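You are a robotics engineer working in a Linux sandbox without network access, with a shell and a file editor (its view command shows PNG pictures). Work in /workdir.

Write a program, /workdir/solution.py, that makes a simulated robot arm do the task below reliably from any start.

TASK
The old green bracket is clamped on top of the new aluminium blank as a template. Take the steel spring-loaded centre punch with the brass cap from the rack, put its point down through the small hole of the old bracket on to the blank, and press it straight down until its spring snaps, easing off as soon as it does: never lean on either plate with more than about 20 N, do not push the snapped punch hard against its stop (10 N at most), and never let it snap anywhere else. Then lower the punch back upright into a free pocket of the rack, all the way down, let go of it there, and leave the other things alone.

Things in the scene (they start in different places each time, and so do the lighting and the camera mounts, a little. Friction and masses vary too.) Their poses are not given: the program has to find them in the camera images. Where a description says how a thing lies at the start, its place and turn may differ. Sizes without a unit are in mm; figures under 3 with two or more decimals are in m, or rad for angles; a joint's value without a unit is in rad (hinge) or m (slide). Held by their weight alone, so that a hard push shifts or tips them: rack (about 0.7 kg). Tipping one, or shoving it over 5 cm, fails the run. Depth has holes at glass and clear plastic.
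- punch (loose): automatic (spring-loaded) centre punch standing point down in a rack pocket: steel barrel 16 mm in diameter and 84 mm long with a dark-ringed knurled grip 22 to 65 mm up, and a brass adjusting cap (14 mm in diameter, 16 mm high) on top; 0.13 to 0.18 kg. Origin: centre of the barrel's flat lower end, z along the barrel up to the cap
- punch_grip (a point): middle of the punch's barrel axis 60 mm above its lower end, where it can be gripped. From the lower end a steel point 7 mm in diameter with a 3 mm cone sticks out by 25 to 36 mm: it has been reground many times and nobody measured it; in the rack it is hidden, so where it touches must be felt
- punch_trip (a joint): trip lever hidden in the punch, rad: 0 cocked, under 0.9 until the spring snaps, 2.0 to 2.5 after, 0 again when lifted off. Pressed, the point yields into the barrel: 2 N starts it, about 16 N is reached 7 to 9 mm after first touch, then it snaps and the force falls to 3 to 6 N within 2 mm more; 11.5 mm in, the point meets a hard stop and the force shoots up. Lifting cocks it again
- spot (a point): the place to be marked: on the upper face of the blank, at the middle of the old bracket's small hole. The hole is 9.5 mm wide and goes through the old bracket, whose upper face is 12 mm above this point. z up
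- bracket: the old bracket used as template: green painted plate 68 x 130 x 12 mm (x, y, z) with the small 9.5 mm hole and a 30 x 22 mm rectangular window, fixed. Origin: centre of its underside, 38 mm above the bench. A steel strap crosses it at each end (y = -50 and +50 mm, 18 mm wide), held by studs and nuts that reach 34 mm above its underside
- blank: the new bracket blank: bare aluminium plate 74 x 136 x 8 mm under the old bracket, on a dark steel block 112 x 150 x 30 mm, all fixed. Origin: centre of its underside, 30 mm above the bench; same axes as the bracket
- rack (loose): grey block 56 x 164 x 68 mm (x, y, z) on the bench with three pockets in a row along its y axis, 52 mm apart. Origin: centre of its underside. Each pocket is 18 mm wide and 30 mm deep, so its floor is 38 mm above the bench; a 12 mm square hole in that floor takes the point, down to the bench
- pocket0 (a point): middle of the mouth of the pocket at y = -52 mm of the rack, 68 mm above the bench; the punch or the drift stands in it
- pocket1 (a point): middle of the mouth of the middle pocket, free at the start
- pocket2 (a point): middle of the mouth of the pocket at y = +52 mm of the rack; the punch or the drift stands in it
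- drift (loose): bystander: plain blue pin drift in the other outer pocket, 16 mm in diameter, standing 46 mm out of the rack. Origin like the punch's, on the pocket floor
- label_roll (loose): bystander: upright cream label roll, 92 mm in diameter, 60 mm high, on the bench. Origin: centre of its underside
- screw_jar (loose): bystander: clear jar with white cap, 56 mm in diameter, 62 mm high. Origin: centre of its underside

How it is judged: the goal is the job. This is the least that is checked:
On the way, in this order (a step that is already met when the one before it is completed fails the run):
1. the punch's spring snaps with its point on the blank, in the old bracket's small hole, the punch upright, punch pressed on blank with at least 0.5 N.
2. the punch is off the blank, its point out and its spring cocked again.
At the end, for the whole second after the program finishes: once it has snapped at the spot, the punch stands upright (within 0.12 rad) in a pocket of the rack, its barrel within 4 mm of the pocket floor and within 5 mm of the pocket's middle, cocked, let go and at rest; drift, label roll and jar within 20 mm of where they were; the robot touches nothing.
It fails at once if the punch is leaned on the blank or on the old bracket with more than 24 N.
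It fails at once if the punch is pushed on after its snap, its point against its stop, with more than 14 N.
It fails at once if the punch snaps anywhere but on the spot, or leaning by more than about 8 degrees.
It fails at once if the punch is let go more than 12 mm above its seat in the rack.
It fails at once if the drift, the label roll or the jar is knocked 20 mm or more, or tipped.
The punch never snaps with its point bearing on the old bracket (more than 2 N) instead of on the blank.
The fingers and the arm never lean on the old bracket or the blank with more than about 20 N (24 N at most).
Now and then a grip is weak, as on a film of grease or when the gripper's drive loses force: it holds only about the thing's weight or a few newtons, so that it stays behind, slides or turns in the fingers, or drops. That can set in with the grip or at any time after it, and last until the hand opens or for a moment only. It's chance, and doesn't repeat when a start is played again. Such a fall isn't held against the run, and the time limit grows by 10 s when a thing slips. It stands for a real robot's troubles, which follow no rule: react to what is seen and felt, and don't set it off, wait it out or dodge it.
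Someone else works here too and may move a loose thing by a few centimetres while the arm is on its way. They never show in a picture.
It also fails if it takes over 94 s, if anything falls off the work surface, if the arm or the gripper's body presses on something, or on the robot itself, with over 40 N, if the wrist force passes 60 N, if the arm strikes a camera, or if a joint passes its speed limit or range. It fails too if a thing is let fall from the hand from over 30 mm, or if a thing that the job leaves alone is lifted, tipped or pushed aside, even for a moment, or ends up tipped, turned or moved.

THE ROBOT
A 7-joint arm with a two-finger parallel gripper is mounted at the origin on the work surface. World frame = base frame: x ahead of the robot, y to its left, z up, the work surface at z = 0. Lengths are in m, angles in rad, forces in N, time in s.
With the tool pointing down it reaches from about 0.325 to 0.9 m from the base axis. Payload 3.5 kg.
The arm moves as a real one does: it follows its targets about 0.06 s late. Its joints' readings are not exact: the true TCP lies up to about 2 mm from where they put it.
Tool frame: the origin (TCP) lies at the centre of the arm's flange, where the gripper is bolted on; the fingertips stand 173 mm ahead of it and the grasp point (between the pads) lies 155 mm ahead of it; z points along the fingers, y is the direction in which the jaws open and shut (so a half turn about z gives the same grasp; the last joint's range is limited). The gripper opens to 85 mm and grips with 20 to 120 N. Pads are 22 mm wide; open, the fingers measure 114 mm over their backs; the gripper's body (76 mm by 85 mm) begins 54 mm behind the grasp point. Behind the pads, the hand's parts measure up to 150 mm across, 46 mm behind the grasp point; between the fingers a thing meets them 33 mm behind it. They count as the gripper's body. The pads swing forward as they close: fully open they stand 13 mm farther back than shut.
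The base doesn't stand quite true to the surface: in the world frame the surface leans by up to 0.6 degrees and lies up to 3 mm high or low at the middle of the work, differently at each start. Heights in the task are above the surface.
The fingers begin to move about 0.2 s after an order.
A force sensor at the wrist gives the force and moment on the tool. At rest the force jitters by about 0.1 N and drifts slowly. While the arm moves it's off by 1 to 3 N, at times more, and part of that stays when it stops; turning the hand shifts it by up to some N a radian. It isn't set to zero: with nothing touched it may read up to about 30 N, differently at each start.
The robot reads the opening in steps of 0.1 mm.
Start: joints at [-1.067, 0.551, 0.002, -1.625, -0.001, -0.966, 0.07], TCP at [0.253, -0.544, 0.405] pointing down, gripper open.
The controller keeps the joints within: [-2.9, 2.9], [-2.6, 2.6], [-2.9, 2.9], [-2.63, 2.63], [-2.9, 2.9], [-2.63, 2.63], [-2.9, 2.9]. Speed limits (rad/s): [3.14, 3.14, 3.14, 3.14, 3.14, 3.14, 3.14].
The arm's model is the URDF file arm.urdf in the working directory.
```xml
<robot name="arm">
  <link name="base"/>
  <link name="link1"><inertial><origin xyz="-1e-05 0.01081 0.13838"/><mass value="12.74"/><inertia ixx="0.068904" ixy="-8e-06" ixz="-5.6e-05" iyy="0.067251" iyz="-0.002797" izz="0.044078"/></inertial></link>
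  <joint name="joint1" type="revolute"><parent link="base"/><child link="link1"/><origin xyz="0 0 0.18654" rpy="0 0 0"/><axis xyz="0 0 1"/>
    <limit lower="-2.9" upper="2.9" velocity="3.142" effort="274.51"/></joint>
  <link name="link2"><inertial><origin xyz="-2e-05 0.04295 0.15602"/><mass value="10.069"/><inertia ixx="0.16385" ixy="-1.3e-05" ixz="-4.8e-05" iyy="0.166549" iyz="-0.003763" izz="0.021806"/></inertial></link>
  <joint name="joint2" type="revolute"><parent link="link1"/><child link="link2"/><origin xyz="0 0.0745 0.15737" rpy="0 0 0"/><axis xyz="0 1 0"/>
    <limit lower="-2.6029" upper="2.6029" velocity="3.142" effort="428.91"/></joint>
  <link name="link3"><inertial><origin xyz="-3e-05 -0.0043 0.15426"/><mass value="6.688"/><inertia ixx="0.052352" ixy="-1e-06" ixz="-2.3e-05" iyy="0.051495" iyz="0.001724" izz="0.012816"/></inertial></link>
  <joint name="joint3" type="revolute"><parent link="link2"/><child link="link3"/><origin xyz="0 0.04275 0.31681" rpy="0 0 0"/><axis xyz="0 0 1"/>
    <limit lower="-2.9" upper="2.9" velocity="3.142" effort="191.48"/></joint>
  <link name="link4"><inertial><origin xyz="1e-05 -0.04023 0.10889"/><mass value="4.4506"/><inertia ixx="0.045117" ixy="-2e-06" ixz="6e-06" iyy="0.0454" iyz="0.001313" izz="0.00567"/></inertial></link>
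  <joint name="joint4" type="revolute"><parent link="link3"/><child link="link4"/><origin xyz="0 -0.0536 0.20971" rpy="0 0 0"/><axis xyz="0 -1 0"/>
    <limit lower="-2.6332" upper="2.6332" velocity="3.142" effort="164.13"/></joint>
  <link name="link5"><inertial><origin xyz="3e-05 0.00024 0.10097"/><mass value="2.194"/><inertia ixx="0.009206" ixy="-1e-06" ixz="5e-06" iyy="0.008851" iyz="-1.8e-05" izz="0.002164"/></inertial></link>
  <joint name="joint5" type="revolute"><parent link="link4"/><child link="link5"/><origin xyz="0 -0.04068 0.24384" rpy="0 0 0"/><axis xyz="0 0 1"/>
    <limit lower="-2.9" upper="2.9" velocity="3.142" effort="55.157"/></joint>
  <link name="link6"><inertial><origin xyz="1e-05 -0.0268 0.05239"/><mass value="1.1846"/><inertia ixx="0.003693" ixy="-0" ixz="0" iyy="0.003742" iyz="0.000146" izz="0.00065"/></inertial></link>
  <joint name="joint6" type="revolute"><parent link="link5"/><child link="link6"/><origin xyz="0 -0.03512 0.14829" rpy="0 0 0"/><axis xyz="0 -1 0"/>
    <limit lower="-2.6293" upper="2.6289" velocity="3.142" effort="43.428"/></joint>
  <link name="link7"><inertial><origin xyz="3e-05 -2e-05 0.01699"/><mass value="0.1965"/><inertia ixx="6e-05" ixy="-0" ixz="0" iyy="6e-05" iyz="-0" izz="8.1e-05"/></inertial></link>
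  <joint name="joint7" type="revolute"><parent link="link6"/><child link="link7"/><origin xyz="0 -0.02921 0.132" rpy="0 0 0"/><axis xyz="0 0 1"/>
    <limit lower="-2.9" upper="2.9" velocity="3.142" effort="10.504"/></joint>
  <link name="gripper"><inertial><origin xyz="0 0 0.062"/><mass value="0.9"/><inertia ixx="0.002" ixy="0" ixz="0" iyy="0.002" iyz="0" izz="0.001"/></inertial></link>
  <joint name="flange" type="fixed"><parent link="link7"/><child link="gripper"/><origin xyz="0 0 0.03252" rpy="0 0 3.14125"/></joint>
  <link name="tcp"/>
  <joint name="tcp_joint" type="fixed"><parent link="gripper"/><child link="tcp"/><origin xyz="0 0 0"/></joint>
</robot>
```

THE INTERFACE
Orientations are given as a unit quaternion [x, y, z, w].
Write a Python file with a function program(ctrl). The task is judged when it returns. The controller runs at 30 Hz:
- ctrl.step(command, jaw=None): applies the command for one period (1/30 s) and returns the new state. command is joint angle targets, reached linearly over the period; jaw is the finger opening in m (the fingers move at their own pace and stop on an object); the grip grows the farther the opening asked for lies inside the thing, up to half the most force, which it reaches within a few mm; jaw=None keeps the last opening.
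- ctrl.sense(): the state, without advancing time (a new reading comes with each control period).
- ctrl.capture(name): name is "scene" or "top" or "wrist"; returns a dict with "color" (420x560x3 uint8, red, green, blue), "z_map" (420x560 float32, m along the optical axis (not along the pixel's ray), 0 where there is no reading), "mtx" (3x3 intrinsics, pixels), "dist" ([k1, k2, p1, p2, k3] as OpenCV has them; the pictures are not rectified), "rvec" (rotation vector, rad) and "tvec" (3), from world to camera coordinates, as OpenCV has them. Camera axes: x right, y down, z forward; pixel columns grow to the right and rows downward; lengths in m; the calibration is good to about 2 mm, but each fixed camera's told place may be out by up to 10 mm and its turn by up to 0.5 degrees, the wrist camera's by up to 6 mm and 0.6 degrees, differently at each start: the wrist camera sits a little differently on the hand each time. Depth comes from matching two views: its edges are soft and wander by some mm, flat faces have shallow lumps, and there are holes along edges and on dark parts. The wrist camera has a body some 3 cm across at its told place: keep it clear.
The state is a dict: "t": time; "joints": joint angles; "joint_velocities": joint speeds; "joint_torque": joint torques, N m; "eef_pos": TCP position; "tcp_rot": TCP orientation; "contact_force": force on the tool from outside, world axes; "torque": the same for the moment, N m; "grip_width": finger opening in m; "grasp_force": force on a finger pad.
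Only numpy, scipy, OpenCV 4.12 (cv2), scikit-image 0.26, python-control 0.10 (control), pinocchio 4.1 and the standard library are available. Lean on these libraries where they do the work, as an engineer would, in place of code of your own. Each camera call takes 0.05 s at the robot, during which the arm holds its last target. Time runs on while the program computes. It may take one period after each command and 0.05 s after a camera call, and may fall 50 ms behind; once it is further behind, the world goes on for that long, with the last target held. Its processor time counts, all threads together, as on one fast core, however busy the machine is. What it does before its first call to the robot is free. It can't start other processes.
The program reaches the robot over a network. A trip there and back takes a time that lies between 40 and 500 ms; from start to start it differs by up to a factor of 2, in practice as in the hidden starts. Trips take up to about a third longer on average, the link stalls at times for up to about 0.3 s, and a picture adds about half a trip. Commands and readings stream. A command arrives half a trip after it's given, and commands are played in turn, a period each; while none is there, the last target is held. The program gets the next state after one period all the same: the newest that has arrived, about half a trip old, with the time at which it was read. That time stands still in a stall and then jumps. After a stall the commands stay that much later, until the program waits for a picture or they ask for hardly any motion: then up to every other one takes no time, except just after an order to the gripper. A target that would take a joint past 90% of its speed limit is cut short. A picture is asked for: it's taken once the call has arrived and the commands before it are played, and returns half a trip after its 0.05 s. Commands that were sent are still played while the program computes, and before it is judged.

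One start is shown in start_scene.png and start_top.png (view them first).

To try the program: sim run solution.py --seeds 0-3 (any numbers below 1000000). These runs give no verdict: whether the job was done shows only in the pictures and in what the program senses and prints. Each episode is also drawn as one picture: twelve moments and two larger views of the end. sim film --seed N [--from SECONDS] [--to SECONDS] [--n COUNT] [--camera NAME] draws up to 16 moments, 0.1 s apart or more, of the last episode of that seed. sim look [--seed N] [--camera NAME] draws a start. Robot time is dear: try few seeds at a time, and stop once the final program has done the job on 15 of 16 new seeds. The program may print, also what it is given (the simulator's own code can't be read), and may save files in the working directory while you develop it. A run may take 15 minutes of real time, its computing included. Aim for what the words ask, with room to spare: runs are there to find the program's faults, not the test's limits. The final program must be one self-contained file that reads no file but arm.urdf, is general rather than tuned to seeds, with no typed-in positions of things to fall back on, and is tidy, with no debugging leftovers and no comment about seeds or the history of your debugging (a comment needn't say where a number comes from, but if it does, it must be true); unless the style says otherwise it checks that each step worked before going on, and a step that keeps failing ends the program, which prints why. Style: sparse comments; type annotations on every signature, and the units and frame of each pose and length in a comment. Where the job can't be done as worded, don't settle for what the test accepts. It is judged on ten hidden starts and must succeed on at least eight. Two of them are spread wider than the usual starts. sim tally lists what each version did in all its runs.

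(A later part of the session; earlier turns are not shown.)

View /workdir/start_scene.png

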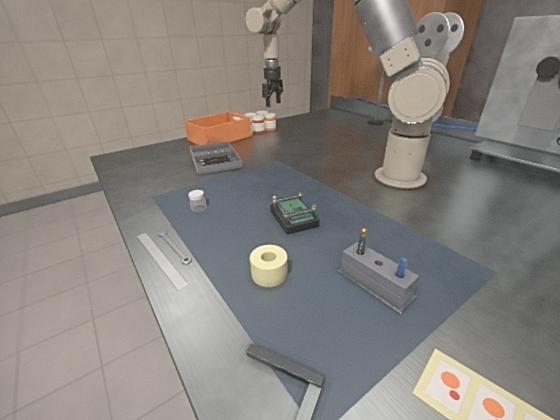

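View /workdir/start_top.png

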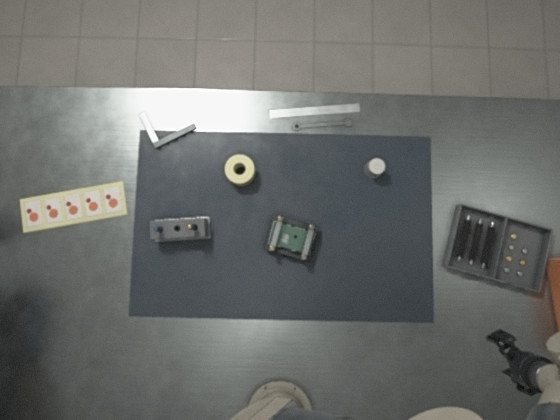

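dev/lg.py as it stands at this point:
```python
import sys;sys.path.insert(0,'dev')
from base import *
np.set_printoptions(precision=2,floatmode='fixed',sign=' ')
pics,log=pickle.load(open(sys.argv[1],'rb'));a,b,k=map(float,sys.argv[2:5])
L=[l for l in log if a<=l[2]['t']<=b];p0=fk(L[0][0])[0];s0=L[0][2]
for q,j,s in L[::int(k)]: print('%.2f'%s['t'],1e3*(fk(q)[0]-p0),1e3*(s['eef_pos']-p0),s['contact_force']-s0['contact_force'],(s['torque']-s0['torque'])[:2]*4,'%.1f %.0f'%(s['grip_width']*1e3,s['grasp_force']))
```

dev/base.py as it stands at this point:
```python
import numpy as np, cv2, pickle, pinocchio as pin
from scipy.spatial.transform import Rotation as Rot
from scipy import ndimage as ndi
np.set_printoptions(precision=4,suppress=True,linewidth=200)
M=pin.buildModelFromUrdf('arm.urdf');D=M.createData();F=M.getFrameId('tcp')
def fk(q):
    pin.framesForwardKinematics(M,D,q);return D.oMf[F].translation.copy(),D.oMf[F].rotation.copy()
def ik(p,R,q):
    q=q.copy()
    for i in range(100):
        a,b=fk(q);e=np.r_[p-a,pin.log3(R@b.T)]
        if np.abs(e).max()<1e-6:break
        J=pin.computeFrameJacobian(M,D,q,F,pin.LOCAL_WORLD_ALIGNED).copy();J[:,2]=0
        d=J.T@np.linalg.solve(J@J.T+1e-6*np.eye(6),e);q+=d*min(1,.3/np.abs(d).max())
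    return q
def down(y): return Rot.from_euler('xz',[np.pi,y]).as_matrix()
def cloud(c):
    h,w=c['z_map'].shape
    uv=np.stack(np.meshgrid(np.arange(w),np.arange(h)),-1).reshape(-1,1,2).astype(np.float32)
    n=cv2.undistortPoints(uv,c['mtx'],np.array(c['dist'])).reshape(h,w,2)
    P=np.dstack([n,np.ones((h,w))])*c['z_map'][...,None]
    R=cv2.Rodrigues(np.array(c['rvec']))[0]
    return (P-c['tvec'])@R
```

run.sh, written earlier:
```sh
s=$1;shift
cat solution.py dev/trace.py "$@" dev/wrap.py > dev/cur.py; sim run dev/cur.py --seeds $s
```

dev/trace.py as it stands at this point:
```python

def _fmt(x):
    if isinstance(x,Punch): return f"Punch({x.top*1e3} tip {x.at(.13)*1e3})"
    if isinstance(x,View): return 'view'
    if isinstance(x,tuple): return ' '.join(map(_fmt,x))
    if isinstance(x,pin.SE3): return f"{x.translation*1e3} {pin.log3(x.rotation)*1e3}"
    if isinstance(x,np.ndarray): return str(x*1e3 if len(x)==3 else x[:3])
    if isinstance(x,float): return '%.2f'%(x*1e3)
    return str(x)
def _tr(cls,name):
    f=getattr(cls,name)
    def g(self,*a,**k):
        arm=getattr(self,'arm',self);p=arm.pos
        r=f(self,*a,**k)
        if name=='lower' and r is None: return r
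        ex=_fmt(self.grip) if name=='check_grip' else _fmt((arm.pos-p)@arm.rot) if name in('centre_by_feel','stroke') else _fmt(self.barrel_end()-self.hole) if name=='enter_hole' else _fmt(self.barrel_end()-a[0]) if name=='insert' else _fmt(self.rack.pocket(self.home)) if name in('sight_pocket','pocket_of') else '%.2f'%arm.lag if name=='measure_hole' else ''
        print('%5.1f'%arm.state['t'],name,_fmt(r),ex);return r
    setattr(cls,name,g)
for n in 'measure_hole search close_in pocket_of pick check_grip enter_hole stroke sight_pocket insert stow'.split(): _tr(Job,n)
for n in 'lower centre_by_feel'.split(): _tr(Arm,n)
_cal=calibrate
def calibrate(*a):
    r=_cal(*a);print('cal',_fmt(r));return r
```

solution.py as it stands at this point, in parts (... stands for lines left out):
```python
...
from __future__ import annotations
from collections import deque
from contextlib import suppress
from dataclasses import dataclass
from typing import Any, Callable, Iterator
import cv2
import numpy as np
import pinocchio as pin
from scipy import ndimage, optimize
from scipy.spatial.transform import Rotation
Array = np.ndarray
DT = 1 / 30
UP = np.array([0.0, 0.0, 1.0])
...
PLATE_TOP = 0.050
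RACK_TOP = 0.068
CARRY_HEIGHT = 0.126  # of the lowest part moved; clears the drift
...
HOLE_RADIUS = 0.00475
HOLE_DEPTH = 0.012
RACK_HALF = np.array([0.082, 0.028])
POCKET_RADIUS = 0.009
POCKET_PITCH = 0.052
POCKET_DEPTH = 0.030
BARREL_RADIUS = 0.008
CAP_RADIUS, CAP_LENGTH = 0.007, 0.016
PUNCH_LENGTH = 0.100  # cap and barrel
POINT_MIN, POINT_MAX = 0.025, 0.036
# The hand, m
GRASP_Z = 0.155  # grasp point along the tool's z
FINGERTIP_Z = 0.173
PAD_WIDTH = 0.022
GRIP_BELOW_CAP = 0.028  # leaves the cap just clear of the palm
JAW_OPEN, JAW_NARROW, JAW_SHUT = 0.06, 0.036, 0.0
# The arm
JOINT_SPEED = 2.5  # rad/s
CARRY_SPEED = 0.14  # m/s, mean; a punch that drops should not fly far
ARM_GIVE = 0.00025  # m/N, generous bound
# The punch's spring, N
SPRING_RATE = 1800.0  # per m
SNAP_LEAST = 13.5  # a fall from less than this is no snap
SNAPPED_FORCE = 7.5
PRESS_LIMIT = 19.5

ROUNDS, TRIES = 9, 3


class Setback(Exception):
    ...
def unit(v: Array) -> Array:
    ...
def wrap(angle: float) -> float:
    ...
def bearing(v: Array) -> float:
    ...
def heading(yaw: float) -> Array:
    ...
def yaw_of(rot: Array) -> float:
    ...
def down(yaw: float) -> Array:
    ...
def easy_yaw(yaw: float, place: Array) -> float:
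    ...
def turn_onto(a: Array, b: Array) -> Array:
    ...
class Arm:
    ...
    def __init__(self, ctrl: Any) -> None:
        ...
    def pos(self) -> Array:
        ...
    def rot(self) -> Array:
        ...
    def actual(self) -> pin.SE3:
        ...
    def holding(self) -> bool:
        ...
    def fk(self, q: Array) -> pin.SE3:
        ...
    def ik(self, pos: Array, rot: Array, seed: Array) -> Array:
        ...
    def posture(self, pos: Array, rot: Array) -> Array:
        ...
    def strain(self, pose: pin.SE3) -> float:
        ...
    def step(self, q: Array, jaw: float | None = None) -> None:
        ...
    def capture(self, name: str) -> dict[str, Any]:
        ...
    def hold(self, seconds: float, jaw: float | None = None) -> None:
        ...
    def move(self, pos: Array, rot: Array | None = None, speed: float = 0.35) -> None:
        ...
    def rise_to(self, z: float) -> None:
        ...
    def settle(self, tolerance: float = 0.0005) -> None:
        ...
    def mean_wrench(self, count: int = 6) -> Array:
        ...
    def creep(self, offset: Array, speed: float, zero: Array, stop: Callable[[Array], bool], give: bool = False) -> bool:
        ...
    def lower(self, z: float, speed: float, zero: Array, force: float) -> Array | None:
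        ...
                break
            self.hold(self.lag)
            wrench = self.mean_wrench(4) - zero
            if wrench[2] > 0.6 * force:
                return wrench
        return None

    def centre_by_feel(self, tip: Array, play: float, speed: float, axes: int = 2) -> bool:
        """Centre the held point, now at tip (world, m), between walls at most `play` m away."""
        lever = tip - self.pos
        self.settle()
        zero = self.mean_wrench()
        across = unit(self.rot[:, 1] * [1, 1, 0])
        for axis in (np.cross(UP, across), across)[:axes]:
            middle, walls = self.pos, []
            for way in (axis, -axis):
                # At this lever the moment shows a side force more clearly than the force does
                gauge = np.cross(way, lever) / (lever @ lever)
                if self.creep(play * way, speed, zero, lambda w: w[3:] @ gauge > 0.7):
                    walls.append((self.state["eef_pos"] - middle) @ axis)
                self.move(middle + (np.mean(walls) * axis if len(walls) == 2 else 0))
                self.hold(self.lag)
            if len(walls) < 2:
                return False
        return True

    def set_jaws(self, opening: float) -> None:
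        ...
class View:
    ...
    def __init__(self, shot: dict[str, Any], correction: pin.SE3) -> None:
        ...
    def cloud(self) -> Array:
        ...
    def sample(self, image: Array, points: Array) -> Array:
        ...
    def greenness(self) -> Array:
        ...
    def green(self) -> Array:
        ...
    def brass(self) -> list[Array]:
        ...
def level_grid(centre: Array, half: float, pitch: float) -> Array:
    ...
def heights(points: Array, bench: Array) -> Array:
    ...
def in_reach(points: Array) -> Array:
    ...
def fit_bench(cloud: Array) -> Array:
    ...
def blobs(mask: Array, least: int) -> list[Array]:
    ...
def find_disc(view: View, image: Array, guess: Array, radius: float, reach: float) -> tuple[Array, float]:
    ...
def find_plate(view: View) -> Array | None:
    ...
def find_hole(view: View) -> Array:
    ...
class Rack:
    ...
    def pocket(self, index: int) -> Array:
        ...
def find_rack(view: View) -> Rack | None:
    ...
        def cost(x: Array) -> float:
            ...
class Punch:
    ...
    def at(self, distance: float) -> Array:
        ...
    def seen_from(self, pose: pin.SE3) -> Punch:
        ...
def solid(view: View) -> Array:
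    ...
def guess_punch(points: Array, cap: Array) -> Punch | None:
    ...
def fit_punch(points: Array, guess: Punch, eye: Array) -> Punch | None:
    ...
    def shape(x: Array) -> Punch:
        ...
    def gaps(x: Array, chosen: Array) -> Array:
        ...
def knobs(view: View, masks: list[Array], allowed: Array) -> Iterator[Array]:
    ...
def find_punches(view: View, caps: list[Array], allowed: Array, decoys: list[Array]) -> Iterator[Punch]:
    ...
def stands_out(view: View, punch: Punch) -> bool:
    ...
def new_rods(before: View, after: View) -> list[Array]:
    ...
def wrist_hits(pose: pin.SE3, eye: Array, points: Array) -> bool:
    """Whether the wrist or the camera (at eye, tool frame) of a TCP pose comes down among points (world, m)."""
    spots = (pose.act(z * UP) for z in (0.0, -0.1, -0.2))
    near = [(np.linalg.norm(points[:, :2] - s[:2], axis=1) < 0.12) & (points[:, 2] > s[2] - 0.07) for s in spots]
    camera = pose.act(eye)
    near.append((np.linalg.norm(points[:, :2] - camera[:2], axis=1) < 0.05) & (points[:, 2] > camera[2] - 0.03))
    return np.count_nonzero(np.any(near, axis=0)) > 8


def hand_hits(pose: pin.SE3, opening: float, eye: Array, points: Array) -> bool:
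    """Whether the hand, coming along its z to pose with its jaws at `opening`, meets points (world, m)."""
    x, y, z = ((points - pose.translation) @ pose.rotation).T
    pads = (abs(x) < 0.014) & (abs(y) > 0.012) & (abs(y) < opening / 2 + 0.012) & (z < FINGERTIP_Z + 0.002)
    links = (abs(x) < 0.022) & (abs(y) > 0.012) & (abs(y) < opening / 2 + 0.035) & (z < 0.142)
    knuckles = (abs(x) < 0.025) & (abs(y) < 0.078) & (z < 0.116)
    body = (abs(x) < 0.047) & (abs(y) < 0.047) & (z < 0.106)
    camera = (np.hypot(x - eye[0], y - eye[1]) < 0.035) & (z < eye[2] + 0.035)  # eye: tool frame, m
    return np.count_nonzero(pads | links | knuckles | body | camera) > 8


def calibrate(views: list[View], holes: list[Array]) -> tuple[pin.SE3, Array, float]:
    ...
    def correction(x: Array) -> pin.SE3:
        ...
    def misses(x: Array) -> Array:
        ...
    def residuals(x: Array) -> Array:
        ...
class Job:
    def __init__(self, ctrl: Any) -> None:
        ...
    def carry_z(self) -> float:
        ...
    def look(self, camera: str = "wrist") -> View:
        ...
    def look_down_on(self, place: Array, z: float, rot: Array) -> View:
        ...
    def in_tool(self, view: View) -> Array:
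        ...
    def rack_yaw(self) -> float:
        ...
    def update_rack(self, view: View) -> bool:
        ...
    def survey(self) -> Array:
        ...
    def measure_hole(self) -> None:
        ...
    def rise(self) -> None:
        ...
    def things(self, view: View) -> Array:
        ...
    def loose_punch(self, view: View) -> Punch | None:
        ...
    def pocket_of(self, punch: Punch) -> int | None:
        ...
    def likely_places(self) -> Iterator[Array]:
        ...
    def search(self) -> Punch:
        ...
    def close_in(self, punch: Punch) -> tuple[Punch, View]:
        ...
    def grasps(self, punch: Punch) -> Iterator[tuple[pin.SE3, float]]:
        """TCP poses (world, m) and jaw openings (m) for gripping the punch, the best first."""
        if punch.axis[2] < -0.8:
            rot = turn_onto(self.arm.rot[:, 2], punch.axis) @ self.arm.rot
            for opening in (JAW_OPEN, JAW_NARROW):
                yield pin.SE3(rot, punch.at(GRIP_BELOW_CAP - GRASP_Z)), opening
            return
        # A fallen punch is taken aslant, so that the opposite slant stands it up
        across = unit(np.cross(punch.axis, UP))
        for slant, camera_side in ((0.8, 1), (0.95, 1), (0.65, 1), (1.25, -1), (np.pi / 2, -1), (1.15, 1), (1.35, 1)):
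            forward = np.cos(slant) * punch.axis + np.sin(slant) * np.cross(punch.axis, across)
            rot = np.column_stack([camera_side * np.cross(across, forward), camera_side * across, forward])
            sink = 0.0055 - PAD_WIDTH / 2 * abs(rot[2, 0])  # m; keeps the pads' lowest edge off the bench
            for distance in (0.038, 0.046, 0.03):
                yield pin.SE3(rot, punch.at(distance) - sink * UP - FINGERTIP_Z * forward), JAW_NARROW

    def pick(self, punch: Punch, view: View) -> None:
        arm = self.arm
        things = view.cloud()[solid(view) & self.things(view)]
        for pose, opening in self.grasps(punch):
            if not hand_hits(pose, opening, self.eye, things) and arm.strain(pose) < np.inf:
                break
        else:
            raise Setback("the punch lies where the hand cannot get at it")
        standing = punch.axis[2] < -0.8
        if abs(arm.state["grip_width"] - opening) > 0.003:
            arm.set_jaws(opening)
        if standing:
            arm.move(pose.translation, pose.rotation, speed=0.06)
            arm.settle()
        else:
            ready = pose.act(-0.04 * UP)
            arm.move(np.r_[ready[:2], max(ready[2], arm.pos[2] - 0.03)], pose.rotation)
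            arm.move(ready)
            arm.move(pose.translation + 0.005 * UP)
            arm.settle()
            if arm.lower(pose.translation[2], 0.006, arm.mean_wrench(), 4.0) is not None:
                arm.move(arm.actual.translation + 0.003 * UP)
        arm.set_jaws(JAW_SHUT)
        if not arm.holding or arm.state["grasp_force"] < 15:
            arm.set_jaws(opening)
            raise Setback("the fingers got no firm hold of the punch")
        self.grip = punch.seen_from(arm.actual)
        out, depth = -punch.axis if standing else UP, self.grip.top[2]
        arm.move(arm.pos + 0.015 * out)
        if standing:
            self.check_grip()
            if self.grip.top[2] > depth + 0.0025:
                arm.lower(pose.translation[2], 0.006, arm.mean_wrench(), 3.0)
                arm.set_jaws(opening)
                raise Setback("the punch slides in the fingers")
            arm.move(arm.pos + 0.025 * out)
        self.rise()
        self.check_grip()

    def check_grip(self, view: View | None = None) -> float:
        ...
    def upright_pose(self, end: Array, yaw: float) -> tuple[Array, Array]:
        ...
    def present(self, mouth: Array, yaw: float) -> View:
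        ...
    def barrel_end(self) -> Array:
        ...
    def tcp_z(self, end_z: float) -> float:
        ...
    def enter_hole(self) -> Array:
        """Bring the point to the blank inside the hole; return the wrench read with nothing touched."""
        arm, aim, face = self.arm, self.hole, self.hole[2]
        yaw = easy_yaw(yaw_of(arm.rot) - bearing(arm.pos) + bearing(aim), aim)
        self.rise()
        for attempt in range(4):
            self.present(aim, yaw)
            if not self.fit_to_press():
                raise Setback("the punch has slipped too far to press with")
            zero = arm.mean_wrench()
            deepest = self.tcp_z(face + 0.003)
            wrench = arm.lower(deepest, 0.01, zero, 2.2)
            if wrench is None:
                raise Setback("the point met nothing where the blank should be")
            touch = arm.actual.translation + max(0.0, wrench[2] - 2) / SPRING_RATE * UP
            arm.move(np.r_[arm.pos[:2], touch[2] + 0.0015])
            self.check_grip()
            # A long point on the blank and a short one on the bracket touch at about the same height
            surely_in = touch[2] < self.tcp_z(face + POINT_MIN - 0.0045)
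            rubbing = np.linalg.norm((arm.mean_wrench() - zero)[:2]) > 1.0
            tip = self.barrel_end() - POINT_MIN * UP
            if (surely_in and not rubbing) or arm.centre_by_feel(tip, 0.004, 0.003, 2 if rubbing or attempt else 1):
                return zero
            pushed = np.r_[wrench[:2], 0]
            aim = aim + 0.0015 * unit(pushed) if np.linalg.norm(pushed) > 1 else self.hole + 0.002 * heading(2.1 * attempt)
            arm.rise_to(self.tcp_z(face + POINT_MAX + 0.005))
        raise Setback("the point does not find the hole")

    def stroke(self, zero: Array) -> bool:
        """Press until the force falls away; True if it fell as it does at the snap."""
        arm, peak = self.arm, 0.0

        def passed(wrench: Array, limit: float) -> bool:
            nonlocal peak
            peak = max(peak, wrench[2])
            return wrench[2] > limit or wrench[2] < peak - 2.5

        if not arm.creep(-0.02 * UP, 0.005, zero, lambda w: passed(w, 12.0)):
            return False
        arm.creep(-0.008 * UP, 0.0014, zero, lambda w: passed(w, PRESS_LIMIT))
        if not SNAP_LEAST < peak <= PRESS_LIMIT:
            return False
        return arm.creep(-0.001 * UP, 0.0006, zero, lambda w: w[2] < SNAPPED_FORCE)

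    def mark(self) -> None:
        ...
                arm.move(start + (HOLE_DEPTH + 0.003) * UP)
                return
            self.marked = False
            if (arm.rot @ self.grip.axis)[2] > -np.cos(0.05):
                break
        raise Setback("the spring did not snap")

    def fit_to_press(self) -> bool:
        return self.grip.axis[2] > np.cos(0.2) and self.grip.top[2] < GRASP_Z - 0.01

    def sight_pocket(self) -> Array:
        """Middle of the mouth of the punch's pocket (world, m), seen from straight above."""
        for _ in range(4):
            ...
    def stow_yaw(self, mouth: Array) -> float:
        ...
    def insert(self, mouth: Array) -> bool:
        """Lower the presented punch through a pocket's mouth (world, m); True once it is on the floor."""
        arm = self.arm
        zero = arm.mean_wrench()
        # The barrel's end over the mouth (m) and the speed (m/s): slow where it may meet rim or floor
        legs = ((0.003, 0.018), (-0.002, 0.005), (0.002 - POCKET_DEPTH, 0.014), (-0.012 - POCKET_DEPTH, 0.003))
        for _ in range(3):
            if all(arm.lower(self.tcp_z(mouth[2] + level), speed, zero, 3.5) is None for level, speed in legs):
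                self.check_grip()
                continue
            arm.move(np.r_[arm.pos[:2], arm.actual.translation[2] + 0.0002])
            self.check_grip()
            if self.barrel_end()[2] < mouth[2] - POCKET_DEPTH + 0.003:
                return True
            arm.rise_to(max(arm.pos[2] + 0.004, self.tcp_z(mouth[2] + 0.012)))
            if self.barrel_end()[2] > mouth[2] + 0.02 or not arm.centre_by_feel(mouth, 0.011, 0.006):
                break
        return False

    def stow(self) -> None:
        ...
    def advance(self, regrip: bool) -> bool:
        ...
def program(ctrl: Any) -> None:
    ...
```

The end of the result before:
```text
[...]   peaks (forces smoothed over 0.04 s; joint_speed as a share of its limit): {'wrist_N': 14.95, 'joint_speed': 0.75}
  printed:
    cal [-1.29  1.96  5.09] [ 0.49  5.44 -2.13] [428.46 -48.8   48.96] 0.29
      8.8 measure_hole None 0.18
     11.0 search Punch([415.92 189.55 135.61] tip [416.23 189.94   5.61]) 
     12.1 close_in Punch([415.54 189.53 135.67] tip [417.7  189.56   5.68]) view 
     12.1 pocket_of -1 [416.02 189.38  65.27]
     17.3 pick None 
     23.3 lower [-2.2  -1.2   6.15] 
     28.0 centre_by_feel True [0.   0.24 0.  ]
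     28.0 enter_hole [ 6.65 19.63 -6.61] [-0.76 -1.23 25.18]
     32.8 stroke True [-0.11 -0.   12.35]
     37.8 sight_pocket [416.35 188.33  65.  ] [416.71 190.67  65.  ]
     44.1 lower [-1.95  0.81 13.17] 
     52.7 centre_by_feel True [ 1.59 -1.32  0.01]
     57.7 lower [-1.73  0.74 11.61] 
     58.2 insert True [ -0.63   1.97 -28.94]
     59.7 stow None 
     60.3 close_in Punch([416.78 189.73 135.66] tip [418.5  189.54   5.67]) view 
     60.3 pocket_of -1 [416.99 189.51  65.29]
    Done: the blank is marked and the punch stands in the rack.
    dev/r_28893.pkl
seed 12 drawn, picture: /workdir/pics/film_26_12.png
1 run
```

```bash
cd /workdir; python dev/lg.py dev/r_19254.pkl 26.1 46 9 | cut -d']' -f1,3,5; python dev/lg.py dev/r_14492.pkl 31.5 34.5 4 | cut -d']' -f1,3,5
cat > dev/t5.py <<'E'
import sys,glob,pickle,time;sys.path.insert(0,'dev');sys.path.insert(0,'.')
from solution import *
from base import fk
np.set_printoptions(precision=2,suppress=True,linewidth=200)
pics,log=pickle.load(open('dev/r_28893.pkl','rb'))
vs=[View(c,pin.SE3.Identity()) for c in pics[2:6]];C,h,e=calibrate(vs,[find_hole(v) for v in vs])
for c in pics[8:]:
    v=View(c,C);p,R=fk(c['s']['joints']);W=v.cloud();P=(W-p)@R
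    u=next(find_punches(v,v.brass(),(abs(P[...,1])<.0062)&(np.linalg.norm(P-GRASP_Z*UP,axis=-1)<.11),[]),None)
    if u: g=u.seen_from(pin.SE3(R,p));print(round(c['s']['t'],1),g.top*1e3,g.at(.13)*1e3,(u.at(.13)-h)*1e3,R[:2,0])
p8=pickle.load(open('dev/r_81211.pkl','rb'))[0]
pics,log=pickle.load(open('dev/r_14492.pkl','rb'))
cv2.imwrite('/tmp/a.png',np.hstack([p8[-1]['color'],pics[0]['color'],pics[-1]['color']])[...,::-1])
class Cc:
    def sense(s): return log[-1][2]
j=Job(Cc());j.eye=np.array([.069,.02,.03]);j.grip=Punch(np.array([.037,0,.167]),np.array([-1.,0,0]))
v=View(pics[0],pin.SE3.Identity());cl=v.cloud();H=heights(cl,fit_bench(cl));th=cl[(H>.025)&(H<.25)]
for yaw in np.linspace(-np.pi,np.pi,16,endpoint=False):
    pos,rot=j.upright_pose(np.array([.5796,.025,.037]),yaw)
    try:q=j.arm.posture(pos,rot)
    except Setback:q=None
    print(round(yaw,2),rot[:,2],wrist_hits(pin.SE3(rot,pos),j.eye,th),q)
E
python dev/t5.py
```

View /tmp/a.png

```text
26.12 [ 0.00  0.00  0.00] [ 0.00  0.00  0.00] 14.2 59
26.42 [-0.00  0.00 -1.33] [-0.14 -0.21  0.01] 14.2 59
26.72 [-0.00  0.00 -2.83] [-0.10  0.18  2.54] 14.2 59
27.02 [-0.00  0.00 -4.33] [ 0.41  0.47  5.41] 14.2 59
27.32 [-0.00  0.00 -5.83] [ 0.15  0.13  7.88] 15.7 5
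27.62 [-0.00  0.00 -7.33] [ 0.10 -0.32 10.21] 15.9 4
27.92 [-0.00  0.00 -8.83] [-0.03  0.01  9.98] 15.9 4
28.22 [-0.00  0.00 -9.93] [-0.06  0.20 10.70] 15.9 5
28.52 [ -0.00   0.00 -10.35] [-0.38  0.75 11.77] 15.9 5
28.82 [ -0.00   0.00 -10.77] [-0.45  0.67 12.53] 15.9 5
29.12 [ -0.00   0.00 -11.19] [-0.30  0.59 11.22] 15.9 5
29.42 [ -0.00   0.00 -11.61] [-0.35  0.35 12.02] 15.9 5
29.72 [ -0.00   0.00 -12.03] [-0.52  0.35 12.77] 15.9 5
30.02 [ -0.00   0.00 -12.45] [-0.63  0.55 11.56] 15.9 5
30.32 [ -0.00   0.00 -12.87] [-0.59  0.30 12.24] 15.9 5
30.62 [ -0.00   0.00 -13.29] [-0.35  0.68 12.76] 15.9 5
30.92 [ -0.00   0.00 -13.71] [-0.34  0.72 13.63] 15.9 5
31.23 [ -0.00   0.00 -14.13] [-0.29  0.64 12.04] 15.9 5
31.52 [ -0.00   0.00 -14.55] [-0.39  0.72 12.82] 15.9 5
31.82 [ -0.00   0.00 -14.97] [-0.22  0.76 13.55] 15.9 5
32.12 [ -0.00   0.00 -15.39] [-0.12  0.63 12.01] 15.9 5
32.42 [ -0.00   0.00 -15.81] [-0.31  0.50 12.73] 15.9 5
32.73 [ -0.00   0.00 -16.23] [-0.36  0.50 13.20] 15.9 5
33.02 [ -0.00   0.00 -16.65] [-0.28  0.68 14.08] 15.9 5
33.33 [ -0.00   0.00 -17.07] [-0.31  0.59 11.79] 15.9 5
33.62 [ -0.00   0.00 -17.25] [-0.04  0.67 12.39] 15.9 5
33.92 [ -0.00   0.00 -17.43] [-0.12  0.54 12.64] 15.9 5
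34.23 [ -0.00   0.00 -17.61] [-0.18  0.53 12.96] 15.9 5
34.52 [ -0.00   0.00 -17.79] [-0.37  0.65 13.26] 15.9 5
34.73 [ -0.00   0.00 -17.97] [-0.23  0.75 13.28] 15.9 5
35.12 [ -0.00   0.00 -18.07] [-0.23  1.04 13.61] 15.9 5
35.42 [ -0.00   0.00 -17.97] [-0.26  0.89 13.70] 15.9 5
35.72 [ -0.00   0.00 -14.27] [  0.08   0.77  12.44] 15.9 5
36.02 [-0.00  0.00 -6.26] [-0.05 -0.12 -0.82] 15.9 4
36.32 [ 0.00  0.00 -0.64] [-0.07  0.18 -0.35] 15.9 4
36.62 [-0.00  0.00 -0.00] [-0.21 -0.10 -0.70] 15.9 4
37.16 [-0.00  0.00 -1.50] [-0.30 -0.18 -0.26] 15.9 4
37.46 [-0.00  0.00 -3.00] [-0.03  0.30 -0.21] 15.9 4
37.76 [-0.00  0.00 -4.50] [-0.14  0.03 -0.36] 15.9 4
38.05 [-0.00  0.00 -6.00] [-0.25  0.24 -0.22] 15.9 4
38.36 [-0.00  0.00 -7.50] [-0.07  0.32 -0.32] 15.9 4
38.67 [-0.00  0.00 -9.00] [-0.15 -0.09 -0.28] 15.9 4
38.97 [ -0.00   0.00 -10.50] [-0.15  0.14 -0.21] 15.9 4
39.25 [ -0.00   0.00 -12.00] [ 0.14  0.17  0.10] 15.9 4
39.56 [ -0.00   0.00 -13.33] [-0.23  0.31  4.12] 15.9 5
39.86 [ -0.00   0.00 -14.83] [-0.64  0.64  6.15] 15.9 5
40.16 [ -0.00   0.00 -16.33] [-0.57  0.61  8.62] 15.9 5
40.47 [ -0.00   0.00 -17.83] [-0.53  1.34 11.25] 15.9 5
40.77 [ -0.00   0.00 -18.61] [-0.87  1.30 13.69] 15.9 6
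41.06 [ -0.00   0.00 -19.03] [-0.27  1.24 13.44] 15.9 6
41.36 [ -0.00   0.00 -19.45] [-0.48  1.25 13.89] 15.9 6
41.66 [ -0.00   0.00 -19.87] [-0.51  1.25 14.51] 15.9 6
41.97 [ -0.00   0.00 -20.29] [-0.23  1.36 13.46] 15.9 6
42.26 [ -0.00   0.00 -20.71] [-0.37  1.52 14.16] 15.9 6
42.56 [ -0.00   0.00 -21.13] [-0.26  1.37 14.82] 15.9 6
42.86 [ -0.00   0.00 -21.55] [-0.45  1.51 15.53] 15.9 6
43.16 [ -0.00   0.00 -21.97] [-0.26  1.25 13.05] 15.9 6
43.45 [ -0.00   0.00 -22.15] [-0.27  1.33 13.65] 15.9 6
43.77 [ -0.00   0.00 -22.33] [-0.33  1.25 13.88] 15.9 6
44.07 [ -0.00   0.00 -22.51] [-0.30  1.41 14.18] 15.9 6
44.35 [ -0.00   0.00 -22.69] [-0.42  1.40 14.58] 15.9 6
44.66 [ -0.00   0.00 -22.87] [-0.37  1.49 14.77] 15.9 6
44.97 [ -0.00   0.00 -22.97] [-0.29  1.46 14.86] 15.9 6
45.26 [ -0.00   0.00 -22.84] [-0.37  1.32 14.73] 15.9 6
45.56 [ -0.00   0.00 -19.74] [  0.26   0.85  13.07] 15.9 6
45.87 [ -0.00   0.00 -12.42] [ 0.79 -0.31  2.07] 15.9 4
31.52 [ 0.00  0.00  0.00] [ 0.00  0.00  0.00] 36.0 0
31.65 [-0.00 -0.00 -0.23] [ 1.28  1.69 -0.07] 36.0 0
31.79 [-0.00 -0.00 -0.23] [ 1.00  1.23 -0.46] 36.0 0
31.89 [-0.00 -0.00 -0.23] [ 1.11  1.44 -0.06] 36.0 0
32.05 [-0.00 -0.00 -0.23] [ 1.25  1.35 -0.42] 36.0 0
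32.19 [-0.00 -0.00 -0.43] [ 0.99  1.20 -0.25] 36.0 0
32.33 [-0.00 -0.00 -1.23] [ 1.19  1.13 -0.31] 36.0 0
32.46 [-0.00 -0.00 -2.03] [ 0.98  1.15 -0.38] 36.0 0
32.59 [-0.00 -0.00 -2.83] [ 0.78  1.19 -0.22] 36.0 0
32.68 [-0.00 -0.00 -3.63] [ 0.72  1.46 -0.06] 36.0 0
32.86 [-0.00 -0.00 -4.03] [ 0.70  1.28 -0.00] 36.0 0
32.99 [-0.00 -0.00 -4.83] [ 0.56  1.04  0.05] 36.0 0
33.12 [-0.00 -0.00 -5.23] [ 0.35  1.31  0.12] 36.0 0
33.26 [-0.00 -0.00 -5.23] [ 0.41  1.28  0.02] 36.0 0
33.39 [-0.00 -0.00 -5.23] [ 0.36  1.43  0.18] 36.0 0
33.52 [-0.00 -0.00 -5.23] [ 0.41  1.24  0.08] 36.0 0
33.65 [-0.00 -0.00 -5.23] [ 0.59  1.29 -0.04] 27.6 0
33.79 [-0.00 -0.00 -5.23] [-1.41  9.82 24.46] 13.7 69
33.92 [-0.00 -0.00 -5.23] [-0.27  4.13  7.00] 13.7 62
34.06 [-0.00 -0.00 -4.50] [ 0.04  1.85  6.54] 13.7 62
34.18 [-0.00 -0.00  0.53] [-0.07  1.23  2.72] 13.7 60
34.33 [-0.00 -0.00  7.07] [ 0.34  1.19 -1.26] 13.5 58
34.46 [-0.00 -0.00  9.74] [ 0.87  0.99 -0.62] 13.5 58
15.3 [  0.25   0.31 126.88] [ -0.65  -0.76 256.87] [-12.14 238.18 -28.2 ] [0.37 0.93]
17.3 [  0.11   0.25 126.92] [ -0.82  -1.26 256.91] [-13.3  237.82  79.95] [0.37 0.93]
19.3 [  0.2    0.16 126.96] [ -0.92  -0.66 256.95] [ 1.44  2.45 80.33] [0.8  0.61]
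20.7 [  0.27   0.16 126.87] [ -0.73  -0.8  256.86] [ 2.06  2.89 11.4 ] [0.79 0.61]
24.0 [  0.39   0.09 126.94] [ -1.7   -0.38 256.92] [ 0.5   1.35 -4.95] [0.8  0.61]
34.0 [  0.36  -0.08 126.97] [ -1.4   -0.5  256.96] [ 0.74  1.43 -5.07] [0.8  0.61]
37.8 [  0.16   0.21 126.87] [ -0.9   -0.52 256.87] [-57.64 181.06  80.43] [0.38 0.93]
39.3 [  0.09   0.22 127.07] [ -0.73  -0.97 257.06] [-11.04 236.69  80.21] [0.37 0.93]
40.6 [  0.25   0.14 126.9 ] [ -0.9   -0.88 256.9 ] [-10.77 236.43  27.41] [0.37 0.93]
44.7 [  0.25   0.33 126.93] [ -0.94  -1.05 256.92] [-10.91 236.45 -13.25] [0.37 0.93]
58.2 [  0.12   0.16 126.87] [ -0.73  -0.33 256.86] [-10.81 238.28 -43.05] [0.37 0.93]
60.3 [  1.77  -2.38 187.04] [  2.3   -0.6  317.03] [ -9.93 238.32 -43.27] [0.38 0.93]
-3.14 [-1. -0. -0.] True None
-2.75 [-0.92 -0.38 -0.  ] True None
-2.36 [-0.71 -0.71 -0.  ] True [ 0.33  1.61  0.04 -0.65 -0.67 -2.35  2.68]
-1.96 [-0.38 -0.92 -0.  ] True [ 0.56  1.53 -0.22 -1.02 -0.66 -1.92  2.62]
-1.57 [ 0. -1. -0.] True [ 0.82  1.53 -0.47 -1.37 -0.67 -1.44  2.63]
-1.18 [ 0.38 -0.92 -0.  ] True [ 1.14  1.74 -0.83 -1.67 -0.59 -0.82  2.65]
-0.79 [ 0.71 -0.71 -0.  ] True [ 1.37  2.25 -1.2  -1.86  0.16 -0.16  2.17]
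-0.39 [ 0.92 -0.38 -0.  ] True [ 1.19  1.9  -0.78 -2.01  1.19  0.87  0.89]
0.0 [ 1. -0. -0.] True [ 0.14  1.47  0.12 -2.42  0.2   2.33  0.02]
0.39 [ 0.92  0.38 -0.  ] False None
0.79 [ 0.71  0.71 -0.  ] False None
1.18 [ 0.38  0.92 -0.  ] True [-1.08  1.29  0.73 -1.82  0.95 -1.01 -2.68]
1.57 [ 0.  1. -0.] True [-0.85  1.29  0.62 -1.47  0.73 -1.42 -2.43]
1.96 [-0.38  0.92 -0.  ] True [-0.64  1.37  0.59 -1.11  0.57 -1.82 -2.29]
2.36 [-0.71  0.71 -0.  ] True [-0.43  1.48  0.6  -0.73  0.44 -2.23 -2.22]
2.75 [-0.92  0.38 -0.  ] True None
```

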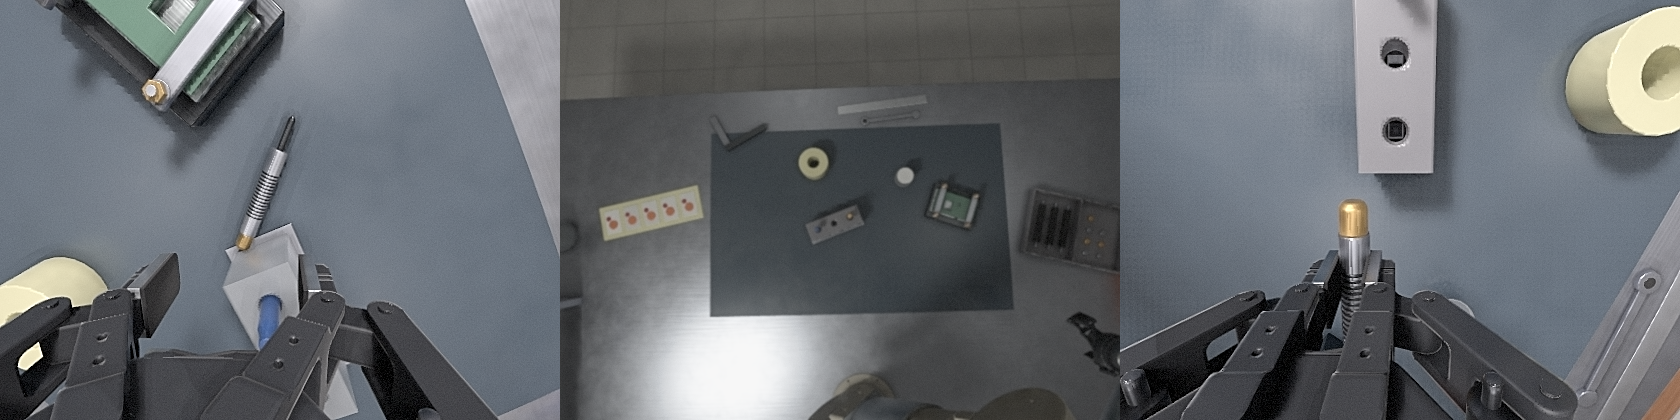

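```bash
cd /workdir; python - <<'E'
s=open('solution.py').read()
def rep(a,b):
    global s
    assert s.count(a)==1,a
    s=s.replace(a,b)
def span(a,b,n):
    global s
    i=s.index(a);j=s.index(b,i) if b else len(s);s=s[:i]+n+s[j:]
span("    spots = (pose.act(z","def hand_hits",'''    # Middle of each part (tool frame), its level radius and how far it hangs down, m
    parts = ((0 * UP, 0.06, 0.055), (-0.08 * UP, 0.08, 0.06), (-0.17 * UP, 0.11, 0.065), (eye, 0.045, 0.03))
    hit = np.zeros(len(points), bool)
    for middle, radius, drop in parts:
        offset = points - pose.act(middle)
        hit |= (np.linalg.norm(offset[:, :2], axis=1) < radius) & (offset[:, 2] > -drop)
    return np.count_nonzero(hit) > 8


''')
span("    def centre_by_feel","                    walls.append",'''    def side_force(self, wrench: Array, tip: Array) -> Array:
        """Force across the tool at tip (world, m), from the moment, which shows it more clearly."""
        lever = tip - self.pos
        return np.cross(wrench[3:], lever) / (lever @ lever)

    def centre_by_feel(self, tip: Array, zero: Array, play: float, speed: float, axes: int = 2) -> bool:
        """Centre the held point, now at tip (world, m), between walls at most `play` m away."""
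        across = unit(self.rot[:, 1] * [1, 1, 0])
        for axis in (np.cross(UP, across), across)[:axes]:
            middle, walls = self.pos, []
            for way in (axis, -axis):
                if self.creep(play * way, speed, zero, lambda w: self.side_force(w, tip) @ way < -WALL_FORCE):
''')
span("            rubbing =","                return zero",'''            tip = self.barrel_end() - POINT_MIN * UP
            rubbing = np.linalg.norm(arm.side_force(arm.mean_wrench() - zero, tip)) > WALL_FORCE
            if (surely_in and not rubbing) or arm.centre_by_feel(tip, zero, 0.004, 0.003, 2 if rubbing or attempt else 1):
''')
rep("centre_by_feel(mouth, 0.011","centre_by_feel(mouth, zero, 0.011")
rep("# The punch's spring","WALL_FORCE = 0.7  # N\n# The punch's spring")
rep("FINGERTIP_Z = 0.173\n","FINGERTIP_Z = 0.173\nPALM_Z = 0.110  # a sliding punch's cap stops before this\n")
span("    def stroke(","    def fit_to_press",'''    def stroke(self, zero: Array, bottom: float) -> bool:
        """Press, at most down to TCP z `bottom` (world, m); True if the force fell as it does at the snap."""
        arm, peak = self.arm, 0.0

        def turned(wrench: Array) -> bool:
            nonlocal peak
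            peak = max(peak, wrench[2])
            return wrench[2] > PRESS_LIMIT or wrench[2] < peak - 2.5

        checked = arm.pos[2]
        while arm.pos[2] > bottom + 0.001:
            if not arm.creep((bottom - arm.pos[2]) * UP, 0.005, zero, lambda w: w[2] > SLOW_FROM):
                break
            if checked - arm.pos[2] > 0.0105:  # more travel than the spring accounts for
                self.check_grip()
                checked = arm.pos[2]
            if (arm.rot @ self.grip.axis)[2] > -np.cos(0.08):
                break
            peak = 0.0
            if not arm.creep((bottom - 0.001 - arm.pos[2]) * UP, 0.0014, zero, turned) or peak > PRESS_LIMIT:
                break
            arm.creep(-0.001 * UP, 0.0006, zero, lambda w: w[2] < SNAPPED_FORCE or w[2] > peak - 1)
            if peak > SNAP_LEAST and arm.wrenches[-1][2] - zero[2] < peak - 6:
                return True
        return False

    def mark(self) -> None:
        arm, zero = self.arm, self.enter_hole()
        start = arm.pos
        bottom = start[2] - 0.016 - (self.grip.top[2] - PALM_Z)
        for _ in range(TRIES):
            self.marked = self.stroke(zero, bottom)
            arm.move(start, speed=0.015)
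            if self.check_grip() > 0.003:  # a slip in the fingers also makes the force fall
                self.marked = False
            if self.marked:
                arm.move(start + HOLE_DEPTH * UP)
                return
        raise Setback("the spring did not snap")

''')
rep("SNAP_LEAST =","SLOW_FROM = 12.0\nSNAP_LEAST =")
rep("0.0055 - PAD_WIDTH","0.0048 - PAD_WIDTH")
span("            if self.grip.top[2] > depth","            arm.move(arm.pos + 0.025",'''            slide = self.grip.top[2] - depth
            if slide > 0.0025:
                arm.lower(pose.translation[2] + slide, 0.006, arm.mean_wrench(), 3.0)
                arm.set_jaws(opening)
                self.placed = punch
                raise Setback("the punch slides in the fingers")
''')
rep("""            arm.set_jaws(opening)
            raise Setback("the fingers got""","""            arm.set_jaws(opening)
            self.placed = punch
            raise Setback("the fingers got""")
open('solution.py','w').write(s)
t=open('dev/trace.py').read()
t=t.replace("'%.2f'%arm.lag if","'%.2f'%arm.lag+_fmt(self.rack.pocket(self.home)) if")
open('dev/trace.py','w').write(t)
E
echo "WHEN,DELAY,DUR,OPEN='stroke',0.8,99,0.01592" > dev/iB.py
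sh dev/run.sh 11 dev/iB.py dev/inj.py | grep -vE 'check_grip 0\.';sh dev/run.sh 12 dev/iC.py | grep -vE 'check_grip 0\.'
```

```bash
cd /workdir; rm dev/r_*; sh dev/run.sh 20-27 > dev/o.txt; grep -vE 'check_grip 0\.|pick None|stow None|close_in|drawn|printed|search' dev/o.txt
```

```text
seed 11: stopped at 94.01 s: out of time (94.01 s, 1.88 s of it while the program computed)
  peaks (forces smoothed over 0.04 s; joint_speed as a share of its limit): {'wrist_N': 55.92, 'joint_speed': 0.75}
  printed:
    cal [-1.67 -2.63 -2.53] [ 0.49 -8.36 -3.44] [ 392.55 -193.67   46.69] 0.69
      8.5 measure_hole None 0.18[366.63 194.97  63.32]
     11.2 search Punch([374.   195.11 133.23] tip [376.95 193.17   3.27]) 
     12.4 close_in Punch([374.72 194.86 133.18] tip [374.9  194.83   3.18]) view 
     12.4 pocket_of -1 [374.52 193.87  62.97]
     17.6 pick None 
     25.3 lower [-0.36  0.04  6.12] 
     26.4 enter_hole [-10.67   7.99 -10.33] [-0.07 -0.02 20.05]
    INJECT 27.166700000000002
     33.3 stroke False [ 0.03 -0.   33.27]
     35.9 check_grip 28.01 Punch([ 0.21  0.   99.26] tip [ -0.49   0.   229.26])
     42.9 stroke False [ 0.03  0.   33.27]
     52.3 stroke False [ 0.03  0.   33.27]
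    At 54.9 s: the spring did not snap.
     58.5 sight_pocket [373.61 193.7   62.9 ] [374.69 195.32  62.9 ]
     67.3 lower [-8.56  3.19 56.81] 
     74.1 centre_by_feel False [-0. -0. -0.]
     74.1 insert False [ 0.13  0.27 12.  ]
    At 74.1 s: the punch does not go down into its pocket.
     76.3 check_grip 5.02 Punch([ -3.07  -0.   103.09] tip [  5.38   0.   232.82])
     76.3 sight_pocket [372.25 193.96  62.91] [373.33 195.22  62.91]
     85.8 lower [-1.49  1.15 13.27] 
     86.3 insert True [  0.14   0.23 -28.69]
     87.8 stow None 
     89.4 close_in Punch([372.37 194.84 133.16] tip [371.77 195.25   3.16]) view 
     89.4 pocket_of -1 [372.96 194.49  62.97]
    dev/r_19254.pkl
seed 11 drawn, picture: /workdir/pics/film_27_11.png
1 run
seed 12: ran (62.03 s, 1.44 s of it while the program computed)
  peaks (forces smoothed over 0.04 s; joint_speed as a share of its limit): {'wrist_N': 14.71, 'joint_speed': 0.75}
  printed:
    cal [-1.32  1.97  4.8 ] [ 0.4   5.62 -2.87] [428.55 -48.82  49.23] 0.29
      8.9 measure_hole None 0.18[418.27 197.92  64.05]
     11.1 search Punch([415.63 189.77 135.92] tip [416.35 189.23   5.93]) 
     12.2 close_in Punch([415.68 189.53 135.99] tip [417.26 190.15   6.  ]) view 
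     12.2 pocket_of -1 [416.02 189.31  65.55]
     17.3 pick None 
     23.1 lower [-2.21 -1.04  6.29] 
     29.0 centre_by_feel True [-1.93  0.09 -0.02]
     29.0 enter_hole [ 6.69 19.57 -6.56] [-2.38 -2.09 25.23]
     33.7 stroke True [-0.13 -0.   12.32]
     38.3 sight_pocket [416.22 188.82  65.31] [416.4  190.44  65.31]
     44.6 lower [-1.94  0.17 12.43] 
     52.9 centre_by_feel True [ 1.55 -1.07  0.01]
     57.8 lower [-1.75  0.16 11.6 ] 
     58.3 insert True [ -0.44   1.77 -28.96]
     59.9 stow None 
     60.5 close_in Punch([416.79 190.15 135.91] tip [418.98 190.28   5.92]) view 
     60.5 pocket_of -1 [417.   189.7   65.56]
    Done: the blank is marked and the punch stands in the rack.
    dev/r_28893.pkl
seed 12 drawn, picture: /workdir/pics/film_28_12.png
1 run
```

```text
seed 20: ran (51.6 s, 1.45 s of it while the program computed)
  peaks (forces smoothed over 0.04 s; joint_speed as a share of its limit): {'wrist_N': 14.76, 'joint_speed': 0.75}
    cal [-1.65  1.24  3.09] [4.77 3.32 2.63] [ 444.88 -161.81   49.96] 0.27
      8.1 measure_hole None 0.18[427.31 215.38  71.09]
     12.0 pocket_of -1 [427.14 222.26  65.9 ]
     25.0 lower [-0.93  0.29  7.7 ] 
     26.1 enter_hole [18.55 -3.45  1.93] [-0.03 -0.08 14.58]
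     31.1 stroke True [ 0.01  0.   12.29]
     37.6 sight_pocket [426.73 221.62  65.77] [427.99 221.08  65.77]
     47.4 lower [-1.87  0.47 10.39] 
     48.0 insert True [  0.27  -0.51 -30.16]
     50.1 pocket_of -1 [427.26 222.34  65.92]
    Done: the blank is marked and the punch stands in the rack.
    dev/r_74255.pkl
seed 21: ran (52.66 s, 1.55 s of it while the program computed)
  peaks (forces smoothed over 0.04 s; joint_speed as a share of its limit): {'wrist_N': 14.65, 'joint_speed': 0.75}
    cal [-0.42  2.18  2.9 ] [-2.6  -6.12  1.57] [ 474.79 -101.44   52.53] 0.33
      8.4 measure_hole None 0.18[489.96 382.2   79.91]
     12.4 pocket_of 1 [478.46 374.02  68.55]
     25.8 lower [-0.47  0.52  5.68] 
     26.8 enter_hole [-9.34  8.49 -3.11] [-0.2  -0.15 16.76]
     31.6 stroke True [ 0.05  0.   12.45]
     38.6 sight_pocket [478.57 374.3   68.31] [478.21 372.86  68.31]
     48.6 lower [-2.79 -0.77  9.06] 
     49.1 insert True [ -0.1   -0.56 -30.1 ]
     51.2 pocket_of 1 [478.47 373.81  68.57]
    Done: the blank is marked and the punch stands in the rack.
    dev/r_15247.pkl
seed 22: ran (52.13 s, 1.84 s of it while the program computed)
  peaks (forces smoothed over 0.04 s; joint_speed as a share of its limit): {'wrist_N': 14.48, 'joint_speed': 0.75}
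    cal [-1.13 -1.21 -1.35] [-5.55 -2.38  2.12] [ 528.79 -206.16   48.35] 0.37
      8.9 measure_hole None 0.18[542.37 228.33  65.98]
     12.9 pocket_of 1 [547.69 230.74  64.63]
     26.2 lower [-0.45  0.62  5.39] 
     27.3 enter_hole [ -5.26 -16.13 -30.01] [-0.07 -0.14 15.67]
     32.1 stroke True [-0.05 -0.   12.63]
     37.9 sight_pocket [548.5  231.08  64.39] [547.06 231.62  64.39]
     47.9 lower [-2.29  0.13  9.23] 
     48.4 insert True [  0.02  -0.05 -29.23]
     50.6 pocket_of 1 [547.64 230.49  64.64]
    Done: the blank is marked and the punch stands in the rack.
    dev/r_73217.pkl
seed 23: ran (53.21 s, 1.65 s of it while the program computed)
  peaks (forces smoothed over 0.04 s; joint_speed as a share of its limit): {'wrist_N': 14.64, 'joint_speed': 0.74}
    cal [-1.22 -1.06  5.47] [ 4.55 -2.3  -6.42] [603.14 -81.49  51.53] 0.33
      8.4 measure_hole None 0.18[587.49 270.92  64.72]
     12.2 pocket_of -1 [582.55 275.27  67.03]
     24.5 lower [-0.74  0.43  5.46] 
     28.5 centre_by_feel True [ 0.29 -0.    0.  ]
     28.5 enter_hole [-23.45  14.27  -3.84] [ 0.14  0.12 22.03]
     33.2 stroke True [-0.01 -0.   12.61]
     38.9 sight_pocket [583.25 274.86  66.93] [582.71 276.48  66.93]
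     49.0 lower [-1.56  0.32  8.98] 
     49.5 insert True [  0.03   0.1  -29.18]
     51.7 pocket_of -1 [582.57 275.32  67.04]
    Done: the blank is marked and the punch stands in the rack.
    dev/r_69606.pkl
seed 24: ran (52.81 s, 1.26 s of it while the program computed)
  peaks (forces smoothed over 0.04 s; joint_speed as a share of its limit): {'wrist_N': 14.55, 'joint_speed': 0.74}
    cal [3.04 5.49 0.51] [-3.98  4.56  1.51] [496.85 -99.04  47.92] 0.38
      8.5 measure_hole None 0.19[528.07 362.86  71.17]
     12.7 pocket_of 1 [535.21 355.04  68.96]
     15.8 check_grip 1.02 Punch([  0.06   0.   127.15] tip [ -1.06   0.   257.14])
     25.9 lower [-0.41  0.12  6.24] 
     27.0 enter_hole [-2.39 -2.48  4.98] [-0.05 -0.04 18.26]
     31.7 stroke True [-0.11  0.   12.87]
     38.5 sight_pocket [535.12 355.91  69.17] [534.76 353.75  69.17]
     48.6 lower [-1.96 -0.63  9.25] 
     49.1 insert True [ -0.08  -0.53 -29.65]
     51.4 pocket_of 1 [535.3  355.12  68.95]
    Done: the blank is marked and the punch stands in the rack.
    dev/r_31023.pkl
seed 25: ran (55.71 s, 1.49 s of it while the program computed)
  peaks (forces smoothed over 0.04 s; joint_speed as a share of its limit): {'wrist_N': 14.59, 'joint_speed': 0.75}
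    cal [ 1.92 -2.28  0.67] [-5.26  6.1   3.85] [ 467.27 -334.35   51.9 ] 0.26
      8.6 measure_hole None 0.18[423.47 135.99  64.59]
     12.6 pocket_of -1 [431.48 138.62  68.95]
     25.7 lower [-0.41  0.35  5.61] 
     29.4 centre_by_feel True [0.09 0.   0.  ]
     29.4 enter_hole [  1.1  -11.88  -0.55] [-0.01 -0.02 22.91]
     34.2 stroke True [-0.09  0.   12.54]
     41.3 sight_pocket [432.17 137.65  68.98] [431.99 137.11  68.98]
     51.2 lower [-2.63  1.25 12.33] 
     51.8 insert True [ -0.06   0.02 -29.97]
     54.2 pocket_of -1 [431.59 138.77  68.94]
    Done: the blank is marked and the punch stands in the rack.
    dev/r_41770.pkl
seed 26: ran (52.02 s, 1.6 s of it while the program computed)
  peaks (forces smoothed over 0.04 s; joint_speed as a share of its limit): {'wrist_N': 14.57, 'joint_speed': 0.74}
    cal [-0.96 -3.52  1.35] [ 2.69  5.71 -5.07] [ 467.05 -231.65   47.7 ] 0.40
      8.3 measure_hole None 0.18[465.53 151.01  57.43]
     11.8 pocket_of -1 [473.64 146.69  63.92]
     23.8 lower [-0.16  0.41  5.36] 
     27.4 centre_by_feel True [-0.22 -0.   -0.  ]
     27.4 enter_hole [  8.53  -3.94 -10.01] [-0.25 -0.13 23.7 ]
     32.4 stroke True [-0.12 -0.   12.43]
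     38.0 sight_pocket [474.32 146.75  63.79] [473.96 147.83  63.79]
     47.8 lower [-1.65  0.71 10.71] 
     48.3 insert True [  0.01   0.03 -29.39]
     50.5 pocket_of -1 [473.7  146.98  63.88]
    Done: the blank is marked and the punch stands in the rack.
    dev/r_87209.pkl
seed 27: ran (50.18 s, 1.41 s of it while the program computed)
  peaks (forces smoothed over 0.04 s; joint_speed as a share of its limit): {'wrist_N': 15.02, 'joint_speed': 0.75}
    cal [-3.46  1.27 -1.29] [-4.97 -6.14 -2.83] [ 425.87 -228.57   48.42] 0.20
      8.2 measure_hole None 0.18[436.57 163.55  73.38]
     12.2 pocket_of -1 [428.93 168.56  69.07]
     25.0 lower [-0.54  0.51  6.06] 
     26.0 enter_hole [-4.97 -0.52  3.47] [-0.06 -0.03 17.93]
     30.8 stroke True [-0.05 -0.   12.62]
     36.4 sight_pocket [429.89 168.33  68.62] [429.17 170.13  68.62]
     46.2 lower [-2.05  0.26 11.97] 
     46.7 insert True [  0.02   0.07 -29.5 ]
     48.7 pocket_of -1 [429.08 168.49  69.07]
    Done: the blank is marked and the punch stands in the rack.
    dev/r_83328.pkl
8 run
```

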